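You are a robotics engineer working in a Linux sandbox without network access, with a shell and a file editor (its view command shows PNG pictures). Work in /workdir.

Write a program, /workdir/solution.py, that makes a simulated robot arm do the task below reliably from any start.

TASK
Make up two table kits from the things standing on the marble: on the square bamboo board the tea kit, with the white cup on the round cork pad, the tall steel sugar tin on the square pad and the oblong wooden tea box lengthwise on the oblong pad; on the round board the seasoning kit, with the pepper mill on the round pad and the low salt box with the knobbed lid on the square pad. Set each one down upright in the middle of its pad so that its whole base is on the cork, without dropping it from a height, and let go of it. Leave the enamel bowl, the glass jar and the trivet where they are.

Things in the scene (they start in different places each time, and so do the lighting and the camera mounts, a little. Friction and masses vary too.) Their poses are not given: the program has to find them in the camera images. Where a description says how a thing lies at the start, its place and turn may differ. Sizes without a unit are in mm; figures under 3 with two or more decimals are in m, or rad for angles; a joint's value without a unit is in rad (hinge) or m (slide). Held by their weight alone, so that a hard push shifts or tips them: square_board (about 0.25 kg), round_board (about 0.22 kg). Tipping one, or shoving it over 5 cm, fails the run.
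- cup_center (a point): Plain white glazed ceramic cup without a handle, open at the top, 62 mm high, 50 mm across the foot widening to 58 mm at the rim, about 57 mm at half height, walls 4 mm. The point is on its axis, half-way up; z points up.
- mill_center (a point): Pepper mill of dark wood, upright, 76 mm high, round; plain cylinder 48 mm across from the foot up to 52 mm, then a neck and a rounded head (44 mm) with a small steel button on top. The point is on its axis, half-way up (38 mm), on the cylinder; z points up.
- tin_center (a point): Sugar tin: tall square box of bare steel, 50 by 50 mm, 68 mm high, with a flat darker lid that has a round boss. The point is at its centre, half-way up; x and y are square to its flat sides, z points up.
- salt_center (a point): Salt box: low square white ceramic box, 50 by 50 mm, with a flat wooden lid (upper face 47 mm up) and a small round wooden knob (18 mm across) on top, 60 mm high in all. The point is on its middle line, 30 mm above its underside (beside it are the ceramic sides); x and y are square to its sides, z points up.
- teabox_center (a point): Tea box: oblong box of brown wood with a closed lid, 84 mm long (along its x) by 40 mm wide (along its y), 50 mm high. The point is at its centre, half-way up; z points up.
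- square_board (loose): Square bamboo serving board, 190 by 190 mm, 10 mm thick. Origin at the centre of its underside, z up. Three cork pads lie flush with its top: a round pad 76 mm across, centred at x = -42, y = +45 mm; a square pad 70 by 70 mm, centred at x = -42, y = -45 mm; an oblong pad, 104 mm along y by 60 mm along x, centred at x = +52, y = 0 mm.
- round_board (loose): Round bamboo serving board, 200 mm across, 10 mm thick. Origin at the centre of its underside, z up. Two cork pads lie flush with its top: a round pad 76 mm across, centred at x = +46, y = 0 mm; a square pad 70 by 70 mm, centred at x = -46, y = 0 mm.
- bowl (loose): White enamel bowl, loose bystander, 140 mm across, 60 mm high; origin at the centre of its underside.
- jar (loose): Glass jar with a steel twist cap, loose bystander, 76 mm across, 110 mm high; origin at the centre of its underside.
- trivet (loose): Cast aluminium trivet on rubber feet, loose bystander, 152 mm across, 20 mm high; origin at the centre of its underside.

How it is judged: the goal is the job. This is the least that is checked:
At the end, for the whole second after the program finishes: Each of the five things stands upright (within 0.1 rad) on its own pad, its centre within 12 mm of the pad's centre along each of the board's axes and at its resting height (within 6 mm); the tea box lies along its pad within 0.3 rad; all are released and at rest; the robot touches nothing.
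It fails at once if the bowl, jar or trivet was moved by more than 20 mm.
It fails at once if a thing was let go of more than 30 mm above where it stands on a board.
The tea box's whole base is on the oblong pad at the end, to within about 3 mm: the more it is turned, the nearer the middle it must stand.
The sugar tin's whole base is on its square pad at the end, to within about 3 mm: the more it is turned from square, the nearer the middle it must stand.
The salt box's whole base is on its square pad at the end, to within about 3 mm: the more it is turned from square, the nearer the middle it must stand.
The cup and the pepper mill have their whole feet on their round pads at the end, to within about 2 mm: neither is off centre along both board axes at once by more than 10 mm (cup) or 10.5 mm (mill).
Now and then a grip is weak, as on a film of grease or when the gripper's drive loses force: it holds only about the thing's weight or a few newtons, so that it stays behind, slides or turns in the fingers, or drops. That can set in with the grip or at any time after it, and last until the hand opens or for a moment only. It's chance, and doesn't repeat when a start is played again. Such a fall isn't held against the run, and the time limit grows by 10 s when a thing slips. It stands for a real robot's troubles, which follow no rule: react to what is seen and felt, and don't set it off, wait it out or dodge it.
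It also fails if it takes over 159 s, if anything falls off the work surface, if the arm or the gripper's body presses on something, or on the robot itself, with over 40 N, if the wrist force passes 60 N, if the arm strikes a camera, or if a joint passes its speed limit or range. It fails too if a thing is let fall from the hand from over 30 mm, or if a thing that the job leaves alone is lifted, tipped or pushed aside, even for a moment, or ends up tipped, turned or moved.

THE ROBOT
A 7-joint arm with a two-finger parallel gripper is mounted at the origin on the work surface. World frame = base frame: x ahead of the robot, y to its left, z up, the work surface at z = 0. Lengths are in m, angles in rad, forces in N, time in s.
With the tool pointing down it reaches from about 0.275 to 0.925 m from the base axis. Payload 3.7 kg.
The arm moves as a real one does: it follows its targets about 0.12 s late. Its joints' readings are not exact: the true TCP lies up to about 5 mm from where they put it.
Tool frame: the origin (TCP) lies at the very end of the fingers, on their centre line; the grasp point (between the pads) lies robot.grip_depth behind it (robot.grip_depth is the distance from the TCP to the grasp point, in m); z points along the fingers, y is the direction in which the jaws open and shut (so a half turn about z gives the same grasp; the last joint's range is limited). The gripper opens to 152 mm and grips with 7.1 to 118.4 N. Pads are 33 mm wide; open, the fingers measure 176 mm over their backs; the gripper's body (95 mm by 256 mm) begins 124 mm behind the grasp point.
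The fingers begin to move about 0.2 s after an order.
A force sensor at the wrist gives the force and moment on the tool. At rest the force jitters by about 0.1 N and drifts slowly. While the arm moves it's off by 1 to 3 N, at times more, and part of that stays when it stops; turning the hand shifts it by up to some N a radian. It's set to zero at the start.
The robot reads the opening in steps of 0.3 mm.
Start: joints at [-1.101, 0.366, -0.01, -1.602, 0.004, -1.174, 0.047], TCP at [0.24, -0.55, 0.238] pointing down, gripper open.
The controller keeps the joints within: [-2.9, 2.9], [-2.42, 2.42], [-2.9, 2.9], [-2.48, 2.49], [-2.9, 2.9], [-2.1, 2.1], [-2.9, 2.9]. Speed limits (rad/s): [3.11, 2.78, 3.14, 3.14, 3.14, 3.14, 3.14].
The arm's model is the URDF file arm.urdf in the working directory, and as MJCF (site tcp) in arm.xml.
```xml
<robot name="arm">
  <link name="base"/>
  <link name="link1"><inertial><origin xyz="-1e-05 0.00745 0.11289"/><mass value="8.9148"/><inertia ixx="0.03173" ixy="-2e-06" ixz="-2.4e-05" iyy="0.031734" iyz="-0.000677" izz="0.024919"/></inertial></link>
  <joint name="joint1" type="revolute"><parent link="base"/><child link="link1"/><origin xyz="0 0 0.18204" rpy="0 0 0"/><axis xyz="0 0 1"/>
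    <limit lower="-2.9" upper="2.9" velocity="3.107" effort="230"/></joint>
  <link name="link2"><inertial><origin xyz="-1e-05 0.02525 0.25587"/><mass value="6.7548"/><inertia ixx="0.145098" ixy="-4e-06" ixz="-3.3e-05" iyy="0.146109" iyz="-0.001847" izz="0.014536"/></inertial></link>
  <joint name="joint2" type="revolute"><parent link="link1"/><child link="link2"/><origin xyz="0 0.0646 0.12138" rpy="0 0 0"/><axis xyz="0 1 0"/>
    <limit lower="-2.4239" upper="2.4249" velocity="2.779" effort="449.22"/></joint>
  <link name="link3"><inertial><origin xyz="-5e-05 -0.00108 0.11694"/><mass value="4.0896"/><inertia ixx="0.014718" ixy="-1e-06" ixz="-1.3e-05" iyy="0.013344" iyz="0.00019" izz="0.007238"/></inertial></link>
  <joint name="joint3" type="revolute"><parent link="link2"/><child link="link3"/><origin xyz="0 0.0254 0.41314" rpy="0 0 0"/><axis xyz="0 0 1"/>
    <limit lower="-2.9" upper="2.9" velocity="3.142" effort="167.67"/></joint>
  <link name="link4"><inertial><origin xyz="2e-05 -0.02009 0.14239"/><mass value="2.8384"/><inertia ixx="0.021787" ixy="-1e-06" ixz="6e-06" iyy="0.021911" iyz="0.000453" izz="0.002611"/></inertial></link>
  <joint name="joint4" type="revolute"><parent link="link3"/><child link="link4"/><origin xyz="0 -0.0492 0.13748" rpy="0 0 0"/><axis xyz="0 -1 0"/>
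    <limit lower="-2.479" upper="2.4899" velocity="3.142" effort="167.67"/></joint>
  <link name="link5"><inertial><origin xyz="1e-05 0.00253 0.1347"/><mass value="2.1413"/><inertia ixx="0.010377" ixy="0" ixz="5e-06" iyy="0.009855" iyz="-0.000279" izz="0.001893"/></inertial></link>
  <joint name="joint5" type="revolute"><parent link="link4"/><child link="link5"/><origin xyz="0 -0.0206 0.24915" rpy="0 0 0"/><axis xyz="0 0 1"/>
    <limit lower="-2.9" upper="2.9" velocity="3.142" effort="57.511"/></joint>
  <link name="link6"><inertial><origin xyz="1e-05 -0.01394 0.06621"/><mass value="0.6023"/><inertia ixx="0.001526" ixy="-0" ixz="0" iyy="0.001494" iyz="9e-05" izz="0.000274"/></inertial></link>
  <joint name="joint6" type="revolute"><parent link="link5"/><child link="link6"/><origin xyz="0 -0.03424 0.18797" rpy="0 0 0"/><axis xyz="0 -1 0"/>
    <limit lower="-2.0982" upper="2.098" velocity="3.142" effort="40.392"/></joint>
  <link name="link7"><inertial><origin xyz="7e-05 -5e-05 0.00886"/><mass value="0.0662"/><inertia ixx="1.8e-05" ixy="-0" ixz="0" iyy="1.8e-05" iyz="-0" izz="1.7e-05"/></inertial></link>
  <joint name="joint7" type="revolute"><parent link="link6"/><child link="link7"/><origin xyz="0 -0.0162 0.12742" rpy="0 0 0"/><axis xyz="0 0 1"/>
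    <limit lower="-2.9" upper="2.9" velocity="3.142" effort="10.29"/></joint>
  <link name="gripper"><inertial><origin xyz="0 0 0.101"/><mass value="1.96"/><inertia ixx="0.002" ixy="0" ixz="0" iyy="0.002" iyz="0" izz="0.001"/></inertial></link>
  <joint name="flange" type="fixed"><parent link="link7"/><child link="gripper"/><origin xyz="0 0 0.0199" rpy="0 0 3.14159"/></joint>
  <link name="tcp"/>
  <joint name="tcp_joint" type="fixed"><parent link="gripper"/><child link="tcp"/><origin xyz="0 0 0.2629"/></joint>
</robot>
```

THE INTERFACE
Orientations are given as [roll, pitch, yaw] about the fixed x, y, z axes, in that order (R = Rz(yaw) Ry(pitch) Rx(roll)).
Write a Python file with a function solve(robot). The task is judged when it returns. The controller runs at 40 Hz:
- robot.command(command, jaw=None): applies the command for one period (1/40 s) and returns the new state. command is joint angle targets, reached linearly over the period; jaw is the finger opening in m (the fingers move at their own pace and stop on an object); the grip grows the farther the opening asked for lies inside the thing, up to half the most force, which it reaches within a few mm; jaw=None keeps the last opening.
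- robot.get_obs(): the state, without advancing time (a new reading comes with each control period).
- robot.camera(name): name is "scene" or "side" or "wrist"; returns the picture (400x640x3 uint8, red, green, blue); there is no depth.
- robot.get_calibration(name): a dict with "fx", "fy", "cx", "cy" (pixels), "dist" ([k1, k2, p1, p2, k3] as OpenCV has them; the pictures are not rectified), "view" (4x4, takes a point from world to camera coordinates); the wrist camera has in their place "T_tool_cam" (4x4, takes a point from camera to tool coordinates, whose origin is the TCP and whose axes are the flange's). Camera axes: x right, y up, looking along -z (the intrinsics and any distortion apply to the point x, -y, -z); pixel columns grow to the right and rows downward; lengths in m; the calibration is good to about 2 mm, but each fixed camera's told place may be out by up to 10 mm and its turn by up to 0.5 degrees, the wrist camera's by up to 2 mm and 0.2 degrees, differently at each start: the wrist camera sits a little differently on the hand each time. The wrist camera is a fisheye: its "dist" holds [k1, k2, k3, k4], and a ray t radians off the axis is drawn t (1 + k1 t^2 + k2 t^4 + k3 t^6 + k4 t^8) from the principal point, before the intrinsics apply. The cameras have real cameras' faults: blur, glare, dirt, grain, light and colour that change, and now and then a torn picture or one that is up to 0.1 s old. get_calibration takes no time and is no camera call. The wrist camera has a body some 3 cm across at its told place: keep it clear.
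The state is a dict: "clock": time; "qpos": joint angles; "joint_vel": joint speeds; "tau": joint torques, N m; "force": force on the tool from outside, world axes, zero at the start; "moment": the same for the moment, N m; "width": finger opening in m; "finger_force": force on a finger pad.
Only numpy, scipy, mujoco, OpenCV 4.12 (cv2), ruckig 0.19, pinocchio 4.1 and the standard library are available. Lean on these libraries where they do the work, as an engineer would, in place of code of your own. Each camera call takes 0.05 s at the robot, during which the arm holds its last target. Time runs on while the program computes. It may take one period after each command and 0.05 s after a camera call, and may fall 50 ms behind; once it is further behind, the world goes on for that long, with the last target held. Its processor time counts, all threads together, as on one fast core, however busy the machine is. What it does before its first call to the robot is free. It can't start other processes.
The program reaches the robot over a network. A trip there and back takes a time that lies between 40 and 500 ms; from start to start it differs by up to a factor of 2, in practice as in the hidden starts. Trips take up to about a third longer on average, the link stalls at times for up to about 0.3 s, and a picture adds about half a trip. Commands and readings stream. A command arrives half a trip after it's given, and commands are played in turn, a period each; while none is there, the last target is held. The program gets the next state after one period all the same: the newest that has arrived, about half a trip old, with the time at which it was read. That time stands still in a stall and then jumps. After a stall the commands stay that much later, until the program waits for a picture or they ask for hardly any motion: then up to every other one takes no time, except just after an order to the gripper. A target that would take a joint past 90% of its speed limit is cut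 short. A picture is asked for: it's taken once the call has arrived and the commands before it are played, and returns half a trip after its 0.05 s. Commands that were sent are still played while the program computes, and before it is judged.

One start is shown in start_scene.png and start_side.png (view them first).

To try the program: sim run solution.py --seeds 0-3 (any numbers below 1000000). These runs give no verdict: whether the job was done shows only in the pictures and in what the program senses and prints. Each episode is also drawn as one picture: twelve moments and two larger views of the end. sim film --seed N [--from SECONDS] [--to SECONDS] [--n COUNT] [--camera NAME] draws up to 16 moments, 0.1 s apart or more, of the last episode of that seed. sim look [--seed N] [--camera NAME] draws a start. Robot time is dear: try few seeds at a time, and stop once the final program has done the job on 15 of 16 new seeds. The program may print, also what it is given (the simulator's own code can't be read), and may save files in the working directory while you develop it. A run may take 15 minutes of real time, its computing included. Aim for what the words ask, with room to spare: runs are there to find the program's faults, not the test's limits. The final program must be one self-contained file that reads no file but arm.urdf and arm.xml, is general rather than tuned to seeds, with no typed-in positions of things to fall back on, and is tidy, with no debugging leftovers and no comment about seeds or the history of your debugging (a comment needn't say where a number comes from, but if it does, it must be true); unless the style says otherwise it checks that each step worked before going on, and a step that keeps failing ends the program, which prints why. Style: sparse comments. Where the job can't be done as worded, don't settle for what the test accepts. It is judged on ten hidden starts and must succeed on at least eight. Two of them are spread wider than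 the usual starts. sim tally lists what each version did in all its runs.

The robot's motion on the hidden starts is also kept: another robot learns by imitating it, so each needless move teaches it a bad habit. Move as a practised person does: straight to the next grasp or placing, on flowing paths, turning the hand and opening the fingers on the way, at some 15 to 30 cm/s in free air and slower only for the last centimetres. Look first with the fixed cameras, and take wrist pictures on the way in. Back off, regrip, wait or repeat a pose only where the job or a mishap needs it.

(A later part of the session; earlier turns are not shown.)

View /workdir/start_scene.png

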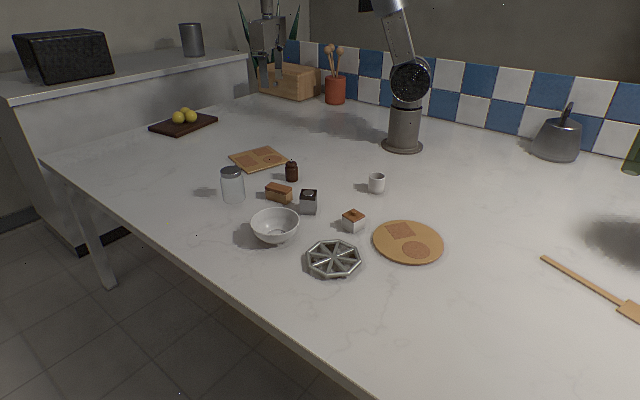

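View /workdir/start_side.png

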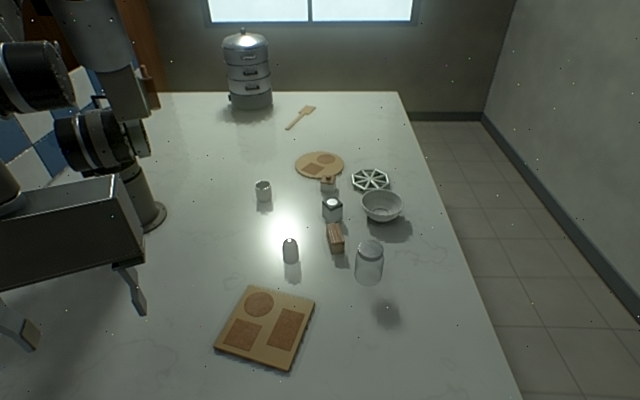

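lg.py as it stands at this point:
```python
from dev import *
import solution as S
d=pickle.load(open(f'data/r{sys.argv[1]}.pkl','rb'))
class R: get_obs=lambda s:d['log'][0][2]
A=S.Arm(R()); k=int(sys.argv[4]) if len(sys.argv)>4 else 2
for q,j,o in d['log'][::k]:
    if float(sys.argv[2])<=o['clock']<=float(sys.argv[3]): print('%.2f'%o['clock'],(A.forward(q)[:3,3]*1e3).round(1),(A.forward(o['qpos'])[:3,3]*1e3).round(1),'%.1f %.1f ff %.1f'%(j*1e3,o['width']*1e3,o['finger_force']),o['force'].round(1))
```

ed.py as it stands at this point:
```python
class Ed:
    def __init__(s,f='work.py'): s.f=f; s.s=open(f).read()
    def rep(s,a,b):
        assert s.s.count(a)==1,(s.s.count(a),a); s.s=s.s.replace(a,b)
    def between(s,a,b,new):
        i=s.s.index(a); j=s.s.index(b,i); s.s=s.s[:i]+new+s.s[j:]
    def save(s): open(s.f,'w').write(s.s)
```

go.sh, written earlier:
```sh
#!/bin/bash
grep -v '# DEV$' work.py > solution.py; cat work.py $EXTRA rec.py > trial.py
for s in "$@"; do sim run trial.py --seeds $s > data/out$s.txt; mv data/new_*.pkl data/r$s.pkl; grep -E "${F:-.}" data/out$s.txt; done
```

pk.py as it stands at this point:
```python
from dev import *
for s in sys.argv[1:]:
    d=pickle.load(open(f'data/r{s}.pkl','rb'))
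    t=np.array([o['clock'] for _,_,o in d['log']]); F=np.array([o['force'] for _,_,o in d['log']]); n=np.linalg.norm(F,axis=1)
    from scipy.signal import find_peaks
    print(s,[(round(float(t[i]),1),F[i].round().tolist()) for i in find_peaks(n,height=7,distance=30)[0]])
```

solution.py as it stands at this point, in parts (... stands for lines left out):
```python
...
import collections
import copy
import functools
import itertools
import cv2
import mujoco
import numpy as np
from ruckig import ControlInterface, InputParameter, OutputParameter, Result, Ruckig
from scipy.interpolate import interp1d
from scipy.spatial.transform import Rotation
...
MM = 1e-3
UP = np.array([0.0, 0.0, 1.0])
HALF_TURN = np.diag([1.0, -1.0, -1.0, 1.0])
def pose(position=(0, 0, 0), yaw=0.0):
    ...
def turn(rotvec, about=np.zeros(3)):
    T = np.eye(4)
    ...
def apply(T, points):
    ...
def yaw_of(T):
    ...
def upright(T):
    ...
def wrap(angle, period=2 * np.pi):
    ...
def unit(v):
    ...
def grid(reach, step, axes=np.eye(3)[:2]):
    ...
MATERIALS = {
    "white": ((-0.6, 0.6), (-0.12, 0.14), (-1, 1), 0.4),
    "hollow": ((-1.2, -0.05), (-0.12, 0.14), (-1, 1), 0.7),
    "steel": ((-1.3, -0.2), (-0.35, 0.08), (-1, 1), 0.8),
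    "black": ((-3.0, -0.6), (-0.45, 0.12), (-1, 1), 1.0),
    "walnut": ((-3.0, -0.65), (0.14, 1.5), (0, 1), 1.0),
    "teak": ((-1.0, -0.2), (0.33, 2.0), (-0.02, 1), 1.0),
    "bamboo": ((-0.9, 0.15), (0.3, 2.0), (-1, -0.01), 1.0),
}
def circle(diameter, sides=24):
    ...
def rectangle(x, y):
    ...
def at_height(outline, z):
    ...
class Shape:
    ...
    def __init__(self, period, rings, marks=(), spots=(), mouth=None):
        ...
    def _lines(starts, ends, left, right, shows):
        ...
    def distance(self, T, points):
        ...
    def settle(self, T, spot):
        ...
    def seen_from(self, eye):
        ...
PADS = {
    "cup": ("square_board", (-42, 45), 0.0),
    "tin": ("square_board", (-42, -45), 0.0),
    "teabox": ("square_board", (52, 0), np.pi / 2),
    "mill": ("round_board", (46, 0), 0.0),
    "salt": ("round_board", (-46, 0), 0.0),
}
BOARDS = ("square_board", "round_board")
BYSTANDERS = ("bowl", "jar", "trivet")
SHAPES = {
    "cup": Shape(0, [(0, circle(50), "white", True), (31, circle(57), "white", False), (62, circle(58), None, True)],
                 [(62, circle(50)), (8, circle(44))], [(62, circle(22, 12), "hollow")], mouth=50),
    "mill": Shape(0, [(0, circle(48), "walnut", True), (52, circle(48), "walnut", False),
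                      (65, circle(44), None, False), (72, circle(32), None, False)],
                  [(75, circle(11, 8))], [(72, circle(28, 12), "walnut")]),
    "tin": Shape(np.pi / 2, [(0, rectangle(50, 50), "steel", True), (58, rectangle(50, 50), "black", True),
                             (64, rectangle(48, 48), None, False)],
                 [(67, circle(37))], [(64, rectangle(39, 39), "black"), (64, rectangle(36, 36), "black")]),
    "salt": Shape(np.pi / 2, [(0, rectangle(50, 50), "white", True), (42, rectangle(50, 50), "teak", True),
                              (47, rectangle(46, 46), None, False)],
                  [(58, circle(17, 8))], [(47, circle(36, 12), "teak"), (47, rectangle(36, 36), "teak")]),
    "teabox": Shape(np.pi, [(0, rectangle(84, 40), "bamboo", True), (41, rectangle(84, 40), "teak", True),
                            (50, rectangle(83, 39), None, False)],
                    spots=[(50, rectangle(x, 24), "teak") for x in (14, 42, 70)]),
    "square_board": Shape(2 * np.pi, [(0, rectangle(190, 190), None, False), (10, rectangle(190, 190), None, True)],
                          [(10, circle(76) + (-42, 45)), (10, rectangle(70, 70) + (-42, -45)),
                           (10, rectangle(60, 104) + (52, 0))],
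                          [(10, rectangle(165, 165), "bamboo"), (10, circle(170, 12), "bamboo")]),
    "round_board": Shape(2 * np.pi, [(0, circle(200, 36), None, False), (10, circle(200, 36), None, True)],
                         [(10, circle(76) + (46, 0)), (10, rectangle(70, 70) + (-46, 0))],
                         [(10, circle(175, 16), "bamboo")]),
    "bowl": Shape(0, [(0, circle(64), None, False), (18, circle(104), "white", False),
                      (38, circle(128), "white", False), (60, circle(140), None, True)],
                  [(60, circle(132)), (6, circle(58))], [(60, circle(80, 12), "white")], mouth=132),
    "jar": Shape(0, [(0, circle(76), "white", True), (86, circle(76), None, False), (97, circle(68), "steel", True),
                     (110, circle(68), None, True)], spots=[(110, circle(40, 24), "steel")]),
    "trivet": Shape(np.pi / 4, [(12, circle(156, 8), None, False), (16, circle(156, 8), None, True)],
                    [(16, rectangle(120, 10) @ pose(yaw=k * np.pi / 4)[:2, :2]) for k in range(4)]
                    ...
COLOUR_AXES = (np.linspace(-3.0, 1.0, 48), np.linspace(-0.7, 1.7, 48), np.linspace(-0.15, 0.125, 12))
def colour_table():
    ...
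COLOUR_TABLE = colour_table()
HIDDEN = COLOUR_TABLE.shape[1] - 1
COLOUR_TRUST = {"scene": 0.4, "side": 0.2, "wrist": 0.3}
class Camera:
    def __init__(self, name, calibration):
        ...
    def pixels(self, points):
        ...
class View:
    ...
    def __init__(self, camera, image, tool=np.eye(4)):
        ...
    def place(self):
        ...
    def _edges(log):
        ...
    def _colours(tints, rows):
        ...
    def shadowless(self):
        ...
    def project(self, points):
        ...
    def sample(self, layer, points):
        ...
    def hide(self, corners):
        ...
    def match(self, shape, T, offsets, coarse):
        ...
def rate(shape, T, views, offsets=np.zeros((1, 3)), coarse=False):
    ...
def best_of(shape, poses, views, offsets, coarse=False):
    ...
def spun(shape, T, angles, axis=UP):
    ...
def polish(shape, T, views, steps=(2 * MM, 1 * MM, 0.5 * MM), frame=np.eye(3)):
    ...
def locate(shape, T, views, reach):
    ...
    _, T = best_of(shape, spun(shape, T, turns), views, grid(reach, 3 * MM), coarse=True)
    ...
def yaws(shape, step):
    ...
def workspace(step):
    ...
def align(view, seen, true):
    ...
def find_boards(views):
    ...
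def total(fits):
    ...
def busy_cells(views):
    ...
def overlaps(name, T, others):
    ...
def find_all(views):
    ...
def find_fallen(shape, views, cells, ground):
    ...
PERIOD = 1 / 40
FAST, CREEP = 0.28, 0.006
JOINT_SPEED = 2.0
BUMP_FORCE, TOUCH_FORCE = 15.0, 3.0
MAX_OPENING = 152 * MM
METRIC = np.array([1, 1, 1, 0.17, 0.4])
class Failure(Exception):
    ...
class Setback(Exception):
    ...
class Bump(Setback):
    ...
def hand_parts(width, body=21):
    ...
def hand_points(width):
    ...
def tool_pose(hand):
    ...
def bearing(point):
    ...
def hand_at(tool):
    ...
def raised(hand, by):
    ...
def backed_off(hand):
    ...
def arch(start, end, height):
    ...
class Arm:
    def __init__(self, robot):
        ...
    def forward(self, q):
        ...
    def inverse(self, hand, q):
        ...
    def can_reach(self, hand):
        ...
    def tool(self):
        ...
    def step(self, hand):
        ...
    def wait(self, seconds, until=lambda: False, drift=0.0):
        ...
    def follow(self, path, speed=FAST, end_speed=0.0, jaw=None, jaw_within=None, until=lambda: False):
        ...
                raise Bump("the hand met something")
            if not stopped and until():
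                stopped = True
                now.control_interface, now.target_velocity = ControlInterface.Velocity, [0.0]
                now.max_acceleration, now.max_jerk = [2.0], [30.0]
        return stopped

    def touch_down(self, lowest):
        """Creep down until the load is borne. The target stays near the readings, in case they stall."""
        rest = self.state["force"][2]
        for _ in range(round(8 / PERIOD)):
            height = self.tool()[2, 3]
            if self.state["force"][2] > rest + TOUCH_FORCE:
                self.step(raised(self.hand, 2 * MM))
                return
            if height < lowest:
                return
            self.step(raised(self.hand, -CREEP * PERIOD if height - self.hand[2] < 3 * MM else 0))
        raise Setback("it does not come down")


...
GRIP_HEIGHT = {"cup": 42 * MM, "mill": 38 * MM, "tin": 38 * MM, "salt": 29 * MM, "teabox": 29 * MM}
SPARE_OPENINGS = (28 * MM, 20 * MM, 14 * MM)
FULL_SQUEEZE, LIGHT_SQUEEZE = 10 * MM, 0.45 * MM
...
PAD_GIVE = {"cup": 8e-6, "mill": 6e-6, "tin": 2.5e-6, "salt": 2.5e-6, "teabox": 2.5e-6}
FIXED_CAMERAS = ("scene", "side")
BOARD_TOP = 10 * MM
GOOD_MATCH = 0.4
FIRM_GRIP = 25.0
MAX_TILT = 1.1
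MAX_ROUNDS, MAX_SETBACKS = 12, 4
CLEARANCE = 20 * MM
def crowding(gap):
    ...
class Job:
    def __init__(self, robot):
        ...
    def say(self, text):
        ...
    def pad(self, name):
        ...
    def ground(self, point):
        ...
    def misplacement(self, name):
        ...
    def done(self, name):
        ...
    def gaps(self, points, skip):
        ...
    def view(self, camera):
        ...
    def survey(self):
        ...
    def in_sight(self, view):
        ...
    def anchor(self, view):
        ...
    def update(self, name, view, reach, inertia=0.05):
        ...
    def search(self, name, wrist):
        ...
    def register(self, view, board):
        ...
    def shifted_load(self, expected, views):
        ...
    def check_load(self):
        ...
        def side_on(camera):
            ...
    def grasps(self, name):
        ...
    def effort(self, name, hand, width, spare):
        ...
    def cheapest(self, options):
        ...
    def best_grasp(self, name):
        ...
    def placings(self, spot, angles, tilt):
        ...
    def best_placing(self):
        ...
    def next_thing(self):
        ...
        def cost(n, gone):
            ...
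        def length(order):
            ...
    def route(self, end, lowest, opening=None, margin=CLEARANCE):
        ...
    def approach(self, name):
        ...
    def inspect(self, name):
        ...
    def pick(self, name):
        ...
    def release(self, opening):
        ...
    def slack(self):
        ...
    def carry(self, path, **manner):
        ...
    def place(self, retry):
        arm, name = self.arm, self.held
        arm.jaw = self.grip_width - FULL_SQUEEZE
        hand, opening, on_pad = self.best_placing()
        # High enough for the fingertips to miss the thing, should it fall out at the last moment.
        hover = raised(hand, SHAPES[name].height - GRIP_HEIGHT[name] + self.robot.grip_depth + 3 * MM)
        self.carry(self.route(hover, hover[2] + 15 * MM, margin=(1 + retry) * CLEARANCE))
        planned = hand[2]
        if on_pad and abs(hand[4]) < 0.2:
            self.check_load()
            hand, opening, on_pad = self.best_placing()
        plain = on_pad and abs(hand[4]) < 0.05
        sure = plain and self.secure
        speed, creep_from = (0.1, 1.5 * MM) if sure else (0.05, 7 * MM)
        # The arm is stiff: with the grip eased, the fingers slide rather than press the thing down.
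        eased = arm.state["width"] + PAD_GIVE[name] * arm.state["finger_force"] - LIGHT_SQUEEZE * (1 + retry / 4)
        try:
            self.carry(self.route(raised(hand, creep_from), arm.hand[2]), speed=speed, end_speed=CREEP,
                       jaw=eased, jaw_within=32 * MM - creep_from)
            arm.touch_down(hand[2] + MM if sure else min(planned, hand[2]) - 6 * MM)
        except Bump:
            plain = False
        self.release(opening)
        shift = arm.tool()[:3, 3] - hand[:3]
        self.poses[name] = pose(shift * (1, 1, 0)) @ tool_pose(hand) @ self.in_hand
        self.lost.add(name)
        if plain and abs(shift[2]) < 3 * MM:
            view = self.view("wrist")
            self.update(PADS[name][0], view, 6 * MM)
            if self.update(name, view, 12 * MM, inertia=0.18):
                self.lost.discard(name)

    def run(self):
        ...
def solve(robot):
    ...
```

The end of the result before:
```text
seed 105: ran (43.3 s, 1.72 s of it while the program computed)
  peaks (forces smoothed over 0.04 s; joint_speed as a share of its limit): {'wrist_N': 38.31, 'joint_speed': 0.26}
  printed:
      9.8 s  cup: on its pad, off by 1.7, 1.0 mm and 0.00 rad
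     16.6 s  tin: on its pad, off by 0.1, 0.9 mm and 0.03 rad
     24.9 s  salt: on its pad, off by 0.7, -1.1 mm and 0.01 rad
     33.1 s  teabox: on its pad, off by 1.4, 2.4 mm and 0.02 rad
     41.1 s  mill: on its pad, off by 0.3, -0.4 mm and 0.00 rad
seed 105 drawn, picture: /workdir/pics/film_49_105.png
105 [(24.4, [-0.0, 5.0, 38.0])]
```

```bash
cd /workdir && python3 lg.py 105 22.9 25.1 1; python3 lg.py 105 19.3 21.2 2; cat data/out105.txt
```

```text
22.90 [ 353.1 -338.1   66.3] [ 354.6 -332.5   71.3] 40.0 49.7 ff 59.2 [ 0.   0.2 -1.1]
22.93 [ 353.1 -338.3   64. ] [ 354.6 -332.5   71.2] 40.0 49.7 ff 59.2 [-0.   0.2 -1.8]
22.95 [ 353.  -338.4   61.5] [ 354.5 -332.4   71. ] 40.0 49.7 ff 59.2 [ 0.   0.  -1.7]
22.98 [ 353.  -338.5   59. ] [ 354.4 -332.4   70.9] 40.0 49.7 ff 59.2 [ 0.1  0.2 -1.9]
23.00 [ 353.  -338.5   56.5] [ 354.4 -332.3   70.7] 49.4 49.7 ff 59.2 [ 0.1  0.1 -1.9]
23.02 [ 353.  -338.5   54. ] [ 354.3 -332.3   70.6] 49.4 49.7 ff 59.2 [ 0.6  0.5 -1.6]
23.05 [ 353.  -338.6   51.5] [ 354.2 -332.4   70.4] 49.4 49.7 ff 59.2 [ 0.7  0.2 -1.5]
23.07 [ 353.  -338.6   49. ] [ 353.9 -332.5   70.3] 49.4 49.7 ff 59.2 [ 0.6  0.5 -1.4]
23.10 [ 353.  -338.6   46.5] [ 353.5 -332.8   70.1] 49.4 49.7 ff 59.2 [ 1.   0.6 -1.6]
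23.12 [ 353.  -338.6   44. ] [ 352.9 -333.2   69.8] 49.4 49.7 ff 59.2 [ 0.7  0.7 -1.6]
23.15 [ 353.  -338.6   41.5] [ 352.3 -333.7   69.3] 49.4 49.7 ff 59.2 [ 0.7  0.1 -0.7]
23.18 [ 353.  -338.6   39.1] [ 351.6 -334.2   68.6] 49.4 49.7 ff 59.2 [-0.8  0.9 -1. ]
23.20 [ 353.  -338.6   36.9] [ 351.5 -335.1   67.6] 49.4 49.7 ff 59.2 [-0.2  0.1 -0.9]
23.23 [ 353.  -338.6   34.8] [ 351.8 -336.1   66.3] 49.4 49.7 ff 59.2 [-0.4  0.2 -0.8]
23.25 [ 353.  -338.6   33. ] [ 352.3 -337.2   64.7] 49.4 49.7 ff 59.2 [-0.1 -0.3 -0.9]
23.27 [ 353.  -338.6   31.6] [ 353.  -338.2   62.9] 49.4 49.7 ff 59.2 [-0.  -0.2 -1.3]
23.30 [ 353.  -338.6   30.5] [ 353.8 -339.3   60.9] 49.4 49.7 ff 59.2 [ 1.1 -1.6 -0.1]
23.32 [ 353.  -338.6   29.7] [ 354.3 -339.9   58.5] 49.4 49.7 ff 59.2 [ 0.9 -1.8 -0.5]
23.35 [ 353.  -338.6   29.2] [ 354.5 -340.2   56. ] 49.4 49.7 ff 59.2 [ 1.1 -1.6 -1.3]
23.38 [ 353.  -338.6   28.8] [ 354.4 -340.3   53.3] 49.4 49.7 ff 59.2 [ 0.7 -1.1 -1.2]
23.40 [ 353.  -338.6   28.6] [ 354.1 -340.1   50.6] 49.4 49.7 ff 59.2 [ 0.3 -0.9 -1.2]
23.43 [ 353.  -338.6   28.5] [ 353.8 -339.9   47.9] 49.4 49.7 ff 59.2 [ 0.2 -0.6 -1.4]
23.45 [ 353.  -338.6   28.5] [ 353.5 -339.7   45.2] 49.4 49.9 ff 32.3 [-0.5 -0.6 -1.3]
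23.48 [ 353.  -338.6   28.5] [ 353.2 -339.5   42.5] 49.4 49.9 ff 24.2 [-0.1 -1.3 -1.6]
23.50 [ 353.  -338.6   28.5] [ 353.  -339.3   40. ] 49.4 49.9 ff 23.3 [-0.2 -0.6 -2.1]
23.52 [ 353.  -338.6   28.5] [ 352.8 -339.2   37.6] 49.4 49.9 ff 23.2 [ 0.6 -0.6 -2.7]
23.55 [ 353.  -338.6   28.5] [ 352.6 -339.    35.5] 49.4 49.9 ff 23.1 [ 0.7 -0.5 -2.7]
23.57 [ 353.  -338.6   28.5] [ 352.5 -338.9   33.5] 49.4 49.9 ff 23.1 [ 0.3 -0.  -3. ]
23.60 [ 353.  -338.6   28.5] [ 352.3 -338.8   31.9] 49.4 49.9 ff 23.1 [ 0.1  0.2 -3. ]
23.62 [ 353.  -338.6   28.5] [ 352.2 -338.7   30.5] 49.4 49.9 ff 23.1 [-0.1  0.2 -2.7]
23.65 [ 353.  -338.6   28.3] [ 352.1 -338.7   29.5] 49.4 49.9 ff 23.1 [ 0.2 -0.3 -2.3]
23.68 [ 353.  -338.6   28.2] [ 352.1 -338.7   28.8] 49.4 49.9 ff 23.1 [-0.  -0.2 -2.6]
23.70 [ 353.  -338.6   28. ] [ 352.1 -338.7   28.3] 49.4 49.9 ff 23.1 [-0.  -0.3 -2.4]
23.73 [ 353.  -338.6   27.9] [ 352.2 -338.7   28.1] 49.4 49.9 ff 23.1 [ 0.1 -0.2 -2.3]
23.75 [ 353.  -338.6   27.7] [ 352.3 -338.8   28. ] 49.4 49.9 ff 23.1 [ 0.1 -0.3 -2. ]
23.77 [ 353.  -338.6   27.6] [ 352.4 -338.9   28. ] 49.4 49.9 ff 23.1 [ 0.2 -0.4 -1.5]
23.80 [ 353.  -338.6   27.4] [ 352.5 -339.    28. ] 49.4 49.9 ff 23.1 [ 0.2 -0.3 -1.8]
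23.82 [ 353.  -338.6   27.3] [ 352.5 -339.    28. ] 49.4 49.9 ff 23.1 [ 0.2 -0.4 -1.5]
23.85 [ 353.  -338.6   27.1] [ 352.6 -339.1   28. ] 49.4 49.9 ff 23.1 [ 0.2 -0.2 -1.8]
23.88 [ 353.  -338.6   27. ] [ 352.6 -339.1   28. ] 49.4 49.9 ff 23.1 [ 0.1 -0.3 -1.6]
23.90 [ 353.  -338.6   26.8] [ 352.6 -339.1   28. ] 49.4 49.9 ff 23.1 [ 0.  -0.2 -1.7]
23.93 [ 353.  -338.6   26.7] [ 352.6 -339.1   28. ] 49.4 49.9 ff 23.1 [-0.  -0.3 -1.6]
23.95 [ 353.  -338.6   26.5] [ 352.7 -339.2   28. ] 49.4 49.9 ff 23.1 [ 0.1 -0.3 -1.5]
23.98 [ 353.  -338.6   26.4] [ 352.8 -339.3   28. ] 49.4 49.9 ff 23.1 [ 0.2 -0.1 -1.7]
24.00 [ 353.  -338.6   26.2] [ 352.9 -339.3   28. ] 49.4 49.9 ff 23.1 [ 0.1 -0.1 -1.8]
24.02 [ 353.  -338.6   26.1] [ 353.  -339.4   28. ] 49.4 49.9 ff 23.1 [-0.1 -0.1 -1.8]
24.05 [ 353.  -338.6   25.9] [ 353.1 -339.5   28. ] 49.4 49.9 ff 23.1 [-0.1 -0.1 -1.8]
24.07 [ 353.  -338.6   25.8] [ 353.2 -339.6   28. ] 49.4 49.9 ff 23.1 [ 0.  -0.2 -1.7]
24.10 [ 353.  -338.6   25.6] [ 353.3 -339.7   28. ] 49.4 49.9 ff 23.1 [ 0.  -0.3 -1.8]
24.12 [ 353.  -338.6   25.5] [ 353.4 -339.8   28. ] 49.4 49.9 ff 23.1 [ 1.1 -1.  -1.3]
24.15 [ 353.  -338.6   25.3] [ 353.3 -339.7   27.9] 49.4 49.9 ff 23.2 [ 0.  -0.1 -1.7]
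24.18 [ 353.  -338.6   25.3] [ 353.1 -339.5   27.8] 78.0 49.9 ff 23.2 [ 0.  -0.2 -1.7]
24.20 [ 353.  -338.6   25.3] [ 352.9 -339.4   27.7] 78.0 49.9 ff 23.1 [ 0.1  0.1 -1.8]
24.23 [ 353.  -338.6   25.3] [ 352.9 -339.3   27.6] 78.0 49.9 ff 23.1 [ 0.1 -0.  -1.8]
24.25 [ 353.  -338.6   25.3] [ 352.8 -339.3   27.5] 78.0 49.9 ff 23.1 [ 0.2 -0.  -1.4]
24.27 [ 353.  -338.6   25.3] [ 352.8 -339.3   27.4] 78.0 49.9 ff 23.1 [ 0.4 -0.1 -1.5]
24.30 [ 353.  -338.6   25.3] [ 352.8 -339.3   27.2] 78.0 49.9 ff 23.1 [ 0.4 -0.2 -1.7]
24.32 [ 353.  -338.6   25.3] [ 352.8 -339.3   27. ] 78.0 49.9 ff 23.2 [ 0.2  3.5 16.2]
24.35 [ 353.  -338.6   25.3] [ 352.8 -339.3   26.9] 78.0 49.9 ff 22.7 [-0.   4.5 31.7]
24.38 [ 353.  -338.6   25.3] [ 352.8 -339.3   26.9] 78.0 49.9 ff 22.7 [-0.1  5.  37.8]
24.40 [ 353.  -338.6   25.3] [ 352.8 -339.3   26.9] 78.0 49.9 ff 22.8 [-0.1  5.2 38.2]
24.43 [ 353.  -338.6   25.3] [ 352.8 -339.3   26.9] 78.0 49.9 ff 22.8 [-0.2  5.1 38.1]
24.45 [ 353.  -338.6   25.3] [ 352.8 -339.3   26.9] 78.0 49.9 ff 22.8 [-0.1  5.1 38.1]
24.48 [ 353.  -338.6   25.3] [ 352.8 -339.3   26.9] 78.0 49.9 ff 22.8 [-0.1  5.1 38. ]
24.50 [ 353.  -338.6   25.3] [ 352.8 -339.3   26.9] 78.0 49.9 ff 22.8 [-0.2  5.1 38. ]
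24.52 [ 353.  -338.6   25.3] [ 352.8 -339.3   26.9] 78.0 49.9 ff 22.8 [-0.1  5.1 38.1]
24.55 [ 353.  -338.6   25.3] [ 352.8 -339.3   26.9] 78.0 49.9 ff 22.8 [-0.1  5.  38.1]
24.57 [ 353.  -338.6   25.3] [ 352.8 -339.3   26.6] 78.0 51.5 ff 0.0 [-0.7  1.8 -3.2]
24.60 [ 353.  -338.6   25.3] [ 353.  -339.4   26.5] 78.0 54.7 ff 0.0 [ 1.  -1.5  2. ]
24.95 [ 353.  -338.6   25.3] [ 352.9 -338.8   25.3] 78.0 78.1 ff 0.0 [ 0.2 -0.2  0.1]
24.98 [ 353.  -338.6   25.4] [ 352.9 -338.8   25.3] 78.0 78.1 ff 0.0 [ 0.3 -0.1  0. ]
25.00 [ 353.  -338.6   25.6] [ 352.9 -338.8   25.3] 78.0 78.1 ff 0.0 [ 0.4 -0.2  0. ]
25.02 [ 353.  -338.6   26. ] [ 352.9 -338.8   25.3] 78.0 78.1 ff 0.0 [ 0.2 -0.1 -0. ]
25.05 [ 353.  -338.6   26.6] [ 352.9 -338.8   25.3] 78.0 78.1 ff 0.0 [ 0.3 -0.1 -0.1]
25.07 [ 353.  -338.6   27.6] [ 352.9 -338.8   25.3] 78.0 78.1 ff 0.0 [ 0.2 -0.1 -0. ]
25.10 [ 353.  -338.6   28.9] [ 352.9 -338.8   25.3] 78.0 78.1 ff 0.0 [ 0.4 -0.2 -0. ]
19.34 [559.2  29.6  26.9] [559.   29.5  48.8] 78.0 78.1 ff 0.0 [ 1.  -0.4 -1. ]
19.39 [559.2  29.6  22.3] [558.8  29.3  40.8] 78.0 78.1 ff 0.0 [ 1.9 -0.6 -0.7]
19.44 [559.2  29.6  19.5] [558.6  29.2  33.4] 78.0 78.1 ff 0.0 [ 0.1 -1.1 -1. ]
19.49 [559.2  29.6  18. ] [558.3  29.1  27. ] 78.0 78.1 ff 0.0 [ 0.5 -0.5 -2. ]
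19.54 [559.2  29.6  17.6] [558.1  29.   22.1] 78.0 78.1 ff 0.0 [ 0.2 -0.8 -1.8]
19.59 [559.2  29.6  17.5] [558.   29.   18.9] 78.0 78.1 ff 0.0 [ 0.3 -0.3 -1.4]
19.64 [559.2  29.6  17.8] [558.1  29.   17.3] 40.0 78.1 ff 0.0 [ 0.  -0.4 -1.2]
19.69 [559.2  29.6  18.1] [558.5  29.   16.9] 40.0 78.1 ff 0.0 [ 0.1 -0.2 -0.7]
19.74 [559.2  29.6  18.4] [558.7  29.   16.9] 40.0 78.1 ff 0.0 [ 0.3 -0.3 -0.2]
19.79 [559.2  29.6  18.7] [558.8  29.   16.9] 40.0 78.1 ff 0.0 [ 0.3 -0.2 -0. ]
19.84 [559.2  29.6  19. ] [558.8  29.   17. ] 40.0 77.8 ff 0.0 [ 0.6 -0.3 -0.1]
19.89 [559.2  29.6  19.3] [558.8  29.   16.9] 40.0 71.8 ff 0.0 [ 0.4 -0.3 -0.1]
19.94 [559.2  29.6  19.6] [558.8  29.   16.9] 40.0 62.2 ff 0.0 [ 0.4 -0.3 -0.2]
19.99 [559.2  29.6  19.9] [558.8  29.   17. ] 40.0 51.7 ff 0.0 [0.6 0.1 1.6]
20.04 [559.2  29.6  20.1] [558.8  29.   17. ] 40.0 49.7 ff 59.2 [0.3 0.2 3.6]
20.09 [559.2  29.6  20.3] [558.8  29.   17. ] 40.0 49.7 ff 59.2 [ 0.5 -0.   2.2]
20.14 [559.2  29.6  21.4] [558.8  29.   17. ] 40.0 49.7 ff 59.2 [ 0.4 -0.1  2.6]
20.19 [559.2  29.6  23.6] [558.8  29.   17. ] 40.0 49.7 ff 59.2 [ 0.5 -0.1  2.1]
20.24 [559.2  29.6  27.6] [558.4  29.   17.3] 40.0 49.7 ff 59.2 [ 1.  -0.3 -1.7]
20.29 [559.2  29.6  33.2] [557.3  28.9  18.3] 40.0 49.7 ff 59.2 [ 1.  -0.5 -2.6]
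20.34 [559.1  29.5  40.7] [556.   28.8  20.5] 40.0 49.7 ff 59.2 [ 1.1 -0.8 -3.1]
20.39 [559.   29.3  49.9] [554.1  28.6  23.9] 40.0 49.7 ff 59.2 [ 0.1 -0.4 -3.6]
20.44 [558.6  28.6  60.8] [552.9  28.6  29.4] 40.0 49.7 ff 59.2 [-0.4 -0.7 -3.4]
20.49 [557.5  26.5  72.9] [553.4  28.7  37.2] 40.0 49.7 ff 59.2 [ 0.9  0.1 -2.6]
20.54 [554.3  21.   84.5] [554.2  28.9  46.6] 40.0 49.7 ff 59.2 [ 1.5  0.3 -3.6]
20.59 [548.6  10.9  91.8] [554.2  28.9  57.5] 40.0 49.7 ff 59.2 [ 1.8  0.4 -2.7]
20.64 [541.9  -0.8  95. ] [553.4  27.2  69.1] 40.0 49.7 ff 59.2 [ 1.7  2.2 -1.9]
20.69 [535.1 -12.8  96.5] [551.4  22.5  80.2] 40.0 49.7 ff 59.2 [-1.7  1.8 -2.5]
20.74 [528.3 -24.9  97.1] [551.   14.7  90.2] 40.0 49.7 ff 59.2 [2.5 1.6 0.6]
20.79 [521.5 -36.9  97.4] [548.7   4.2  96.7] 40.0 49.7 ff 59.2 [3.5 1.2 0.4]
20.84 [514.6 -49.   97.4] [542.6  -7.9  99.8] 40.0 49.7 ff 59.2 [ 2.3 -0.1 -0.6]
20.89 [507.8 -61.   97.5] [534.2 -20.3 100.8] 40.0 49.7 ff 59.2 [ 0.9  0.8 -2. ]
20.94 [501.  -73.1  97.5] [525.2 -32.7 100.9] 40.0 49.7 ff 59.2 [-0.3 -0.1 -2.3]
20.99 [494.1 -85.2  97.5] [517.4 -45.  100.6] 40.0 49.7 ff 59.2 [ 0.   0.9 -2.5]
21.04 [487.3 -97.2  97.5] [510.5 -57.2 100.4] 40.0 49.7 ff 59.2 [ 0.8  0.9 -1.5]
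21.09 [ 480.5 -109.3   97.5] [503.7 -69.4 100.3] 40.0 49.7 ff 59.2 [ 1.1  0.2 -2.1]
21.14 [ 473.6 -121.3   97.5] [496.9 -81.6 100.2] 40.0 49.7 ff 59.2 [ 0.6 -0.6 -1.6]
21.19 [ 466.8 -133.4   97.5] [490.1 -93.7 100.2] 40.0 49.7 ff 59.2 [ 0.7  0.1 -1.6]
seed 105: ran (43.3 s, 1.72 s of it while the program computed)
  peaks (forces smoothed over 0.04 s; joint_speed as a share of its limit): {'wrist_N': 38.31, 'joint_speed': 0.26}
  printed:
      0.2 s     route 0.147 0.238 short 0.000
      4.8 s     tin 1.01 1.01 [-0.4  2.9]
      4.8 s     salt 0.88 0.88 [-1.1  0.4]
      4.8 s     cup 0.76 0.76 [-3.3 -1.8]
      4.8 s     pick cup [ 0.42   0.147  0.031 -1.159 -0.   ] open 0.086 gap 0.014
      4.8 s     route 0.127 0.127 short 0.000
      6.3 s     route 0.090 0.090 short 0.000
      8.4 s     square_board 0.67 0.94 [-3.5  7.5]
      8.4 s     hold cup 0.67 0.68 [-0.9  2.  -3.8] 0.04 w 0.0567 ff 59 [0.82 0.8  0.49 0.52]
      8.4 s     route 0.075 0.075 short 0.000
      9.4 s     contact True 1.0 [ 0.582  0.405  0.04  -1.159 -0.   ] ff 18
      9.8 s     square_board 0.89 0.88 [-1.8 -0.7]
      9.8 s     cup 0.88 0.88 [ 0.  -0.4]
      9.8 s  cup: on its pad, off by 1.7, 1.0 mm and 0.00 rad
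      9.8 s     route 0.122 0.122 short 0.000
     12.1 s     mill 0.71 0.74 [-3.3 -0.6]
     12.1 s     bowl 0.52 0.71 [-4.5  6.5]
     12.1 s     salt 0.98 0.98 [-1.  -2.1]
     12.1 s     tin 1.09 1.09 [-1.4 -2.5]
     12.1 s     pick tin [ 0.576  0.125  0.026 -1.308 -0.   ] open 0.078 gap 0.014
     12.1 s     route 0.102 0.102 short 0.000
     13.4 s     route 0.095 0.095 short 0.000
     15.1 s     square_board 0.78 0.78 [-0.7  1.1]
     15.1 s     hold tin 0.51 0.50 [ 0.  -1.5  4.5] 0.00 w 0.0497 ff 59 [0.68 0.65 0.35 0.35]
     15.1 s     route 0.080 0.080 short 0.000
     16.2 s     contact True 1.0 [ 0.582  0.315  0.036 -1.551 -0.   ] ff 24
     16.6 s     square_board 0.76 0.75 [ 0.4 -0.7]
     16.6 s     tin 0.77 0.77 [0. 0.]
     16.6 s  tin: on its pad, off by 0.1, 0.9 mm and 0.03 rad
     16.6 s     route 0.113 0.113 short 0.000
     18.7 s     teabox 0.92 0.92 [-1.4  2.1]
     18.7 s     salt 1.03 1.01 [-0.7  0.3]
     18.7 s     pick salt [ 0.559  0.03   0.018 -1.804 -0.   ] open 0.078 gap 0.014
     18.7 s     route 0.093 0.093 short 0.000
     20.0 s     route 0.085 0.097 short 0.000
     22.6 s     round_board 0.80 0.94 [-3. -5.]
     22.6 s     hold salt 0.72 0.66 [ 0.2 -2.2  5.2] 0.00 w 0.0497 ff 59 [0.97 0.85 0.43 0.4 ]
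     22.6 s     route 0.070 0.070 short 0.000
     24.1 s     contact True 0.9 [ 0.353 -0.339  0.027 -1.438 -0.   ] ff 23
     24.9 s     round_board 0.88 0.87 [0.4 0. ]
     24.9 s     salt 0.93 0.93 [1.2 0.4]
     24.9 s  salt: on its pad, off by 0.7, -1.1 mm and 0.01 rad
     24.9 s     route 0.105 0.105 short 0.000
     27.0 s     round_board 0.86 0.86 [ 3.3 -1. ]
     27.0 s     teabox 0.96 0.95 [-0.3 -3.3]
     27.0 s     pick teabox [ 0.506 -0.166  0.018 -0.365 -0.   ] open 0.068 gap 0.014
     27.0 s     route 0.085 0.085 short 0.000
     28.4 s     route 0.077 0.113 short 0.000
     31.9 s     square_board 0.73 0.73 [ 3.3 -1. ]
     31.9 s     hold teabox 0.60 0.63 [ 0.  -0.7 -6.7] 0.02 w 0.0399 ff 59 [0.88 0.92 0.31 0.35]
     31.9 s     route 0.062 0.062 short 0.000
     32.7 s     contact True 0.9 [ 0.675  0.361  0.027  1.587 -0.   ] ff 17
     33.1 s     square_board 0.66 0.67 [ 2.1 -0.7]
     33.1 s     teabox 0.89 0.86 [ 0.3 -0.4]
     33.1 s  teabox: on its pad, off by 1.4, 2.4 mm and 0.02 rad
     33.1 s     route 0.130 0.130 short 0.000
     35.2 s     square_board 0.69 0.70 [-3.3 -0.4]
     35.2 s     trivet 0.54 0.58 [-2.9 -3.3]
     35.2 s     mill 0.90 0.90 [2.5 2.5]
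     35.2 s     pick mill [ 0.671  0.117  0.026  1.849 -0.   ] open 0.076 gap 0.014
     35.2 s     route 0.110 0.110 short 0.000
     36.6 s     route 0.102 0.114 short 0.000
     39.6 s     round_board 0.91 0.91 [ 0.  -1.4]
     39.6 s     hold mill 0.66 0.67 [0.7 1.3 2.2] 0.04 w 0.0472 ff 59 [0.77 0.79 0.54 0.52]
     39.6 s     route 0.087 0.087 short 0.000
     40.7 s     contact True 1.0 [ 0.445 -0.326  0.036  1.063 -0.   ] ff 24
     41.1 s     round_board 0.84 0.83 [0.4 0.3]
     41.1 s     mill 0.81 0.81 [0.4 0.3]
     41.1 s  mill: on its pad, off by 0.3, -0.4 mm and 0.00 rad
     42.0 s  both kits are made up
seed 105 drawn, picture: /workdir/pics/film_49_105.png
1 run
```

```bash
cd /workdir && cat > rest.py <<'E'
import pickle,sys,numpy as np, solution as S
for s in sys.argv[1:]:
    L=pickle.load(open(f'data/r{s}.pkl','rb'))['log']
    class R: get_obs=lambda s:L[0][2]
    A=S.Arm(R()); zc=np.array([A.forward(q)[2,3] for q,_,_ in L])*1e3; z=np.array([A.forward(o['qpos'])[2,3] for _,_,o in L])*1e3
    out=[]
    for i in range(1,len(L)):
        j0,j1=L[i-1][1],L[i][1]; o=L[i][2]
        if j1>j0+.005 and abs(j1-o['width'])<.001 and o['finger_force']>20:
            k=i
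            while k<len(L) and L[k][1]==j1:k+=1
            e=i
            while e<k and zc[e]-zc[e+1]>0.155:e+=1
            m=k
            while L[m][2]['finger_force']>1:m+=1
            nom=zc[e]-1.5
            out.append('(arm %.1f tgt %.1f F %.0f)'%(z[m-1]-nom,zc[k]-nom,max(L[n][2]['force'][2] for n in range(i,m))))
    print(s,*out)
E
python3 rest.py 105 101 48 45 50 21 51 12 11; grep -n 'touch_down' -A14 work.py | sed -n 1,40p
```

```text
105 (arm 0.4 tgt 0.1 F 0) (arm 0.5 tgt -0.1 F -0) (arm -0.1 tgt -1.7 F 38) (arm 0.6 tgt 1.0 F 0) (arm 0.7 tgt 0.1 F -1)
101 (arm 0.7 tgt 0.8 F 0) (arm 0.6 tgt 1.0 F 1) (arm 0.7 tgt 0.9 F -0) (arm 0.5 tgt 0.8 F 0) (arm 0.5 tgt -0.1 F -0)
48 (arm 0.7 tgt 0.6 F -1) (arm 0.5 tgt 0.1 F -1) (arm 0.4 tgt 0.3 F 1) (arm 0.7 tgt 0.4 F -0) (arm 0.5 tgt -0.3 F -1)
45 (arm 0.9 tgt 2.9 F 2) (arm 0.5 tgt 0.2 F -1) (arm 0.7 tgt 0.7 F -0) (arm 0.6 tgt 0.2 F 0) (arm 0.5 tgt 0.3 F 0)
50 (arm 0.6 tgt 0.2 F -0) (arm 0.5 tgt 0.9 F 2) (arm 0.9 tgt 0.7 F -1) (arm 0.4 tgt 0.2 F -0) (arm 0.5 tgt -0.1 F -0)
21 (arm 0.7 tgt 0.5 F 1) (arm 0.5 tgt 1.0 F 1) (arm 0.8 tgt 0.9 F 0) (arm 0.5 tgt 1.0 F 0) (arm 0.7 tgt 0.1 F -1)
51 (arm 0.7 tgt 0.8 F -0) (arm 0.5 tgt 0.8 F -0) (arm 0.6 tgt 0.7 F 1) (arm 0.7 tgt 0.4 F 0) (arm 0.8 tgt 0.8 F 0)
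12 (arm -41.2 tgt -41.1 F -0) (arm -41.2 tgt -41.1 F -0) (arm -33.4 tgt -33.3 F 0) (arm -32.4 tgt -32.1 F -0) (arm -49.2 tgt -49.6 F 1)
11 (arm -32.5 tgt -32.0 F -0) (arm -33.5 tgt -34.0 F 1) (arm -41.2 tgt -41.1 F -0) (arm -41.4 tgt -42.2 F 0) (arm -49.1 tgt -49.2 F -0)
630:    def touch_down(self, lowest):
631-        """Creep down until the load is borne. The target stays near the readings, in case they stall."""
632-        rest = self.state["force"][2]
633-        for _ in range(round(8 / PERIOD)):
634-            height = self.tool()[2, 3]
635-            if self.state["force"][2] > rest + TOUCH_FORCE:
636-                self.step(raised(self.hand, 2 * MM))
637-                return
638-            if height < lowest:
639-                return
640-            self.step(raised(self.hand, -CREEP * PERIOD if height - self.hand[2] < 3 * MM else 0))
641-        raise Setback("it does not come down")
642-
643-
644-# ---------------------------------------------------------------- the job
--
1066:            arm.touch_down(hand[2] + MM if sure else min(planned, hand[2]) - 6 * MM)
1067-        except Bump:
1068-            plain = False
1069-        self.say(f"   contact {sure} {(arm.tool()[2, 3] - hand[2]) / MM:.1f} {hand.round(3)} ff {arm.state['finger_force']:.0f}")  # DEV
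1070-        self.release(opening)
1071-        shift = arm.tool()[:3, 3] - hand[:3]
1072-        self.poses[name] = pose(shift * (1, 1, 0)) @ tool_pose(hand) @ self.in_hand
1073-        self.lost.add(name)
1074-        if plain and abs(shift[2]) < 3 * MM:
1075-            view = self.view("wrist")
1076-            self.update(PADS[name][0], view, 6 * MM)
1077-            if self.update(name, view, 12 * MM, inertia=0.18):
1078-                self.lost.discard(name)
1079-
1080-    def run(self):
```

```bash
cd /workdir && python3 - <<'E' || exit
from ed import Ed
e=Ed(); e.rep("arm.touch_down(hand[2] + MM if sure","arm.touch_down(hand[2] + 2 * MM if sure"); e.save()
E
F='seed|peaks|:|search|Error|line' ./go.sh 105; python3 pk.py 105; python3 rest.py 105
```

```text
seed 105: ran (43.82 s, 2.0 s of it while the program computed)
  peaks (forces smoothed over 0.04 s; joint_speed as a share of its limit): {'wrist_N': 14.0, 'joint_speed': 0.27}
  printed:
      9.8 s  cup: on its pad, off by 1.5, 0.8 mm and 0.00 rad
     16.4 s  tin: on its pad, off by 0.6, 1.0 mm and 0.03 rad
     24.4 s  salt: on its pad, off by 1.6, -1.5 mm and 0.01 rad
     32.5 s  teabox: on its pad, off by 2.6, 1.7 mm and 0.04 rad
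     41.6 s  mill: on its pad, off by -0.2, 0.5 mm and 0.00 rad
seed 105 drawn, picture: /workdir/pics/film_50_105.png
105 [(41.4, [-2.0, 0.0, 14.0])]
105 (arm 0.6 tgt 1.1 F -0) (arm 1.0 tgt 1.0 F 2) (arm 0.9 tgt 1.0 F -1) (arm 0.7 tgt 1.1 F -1) (arm -2.7 tgt -1.6 F 14)
```

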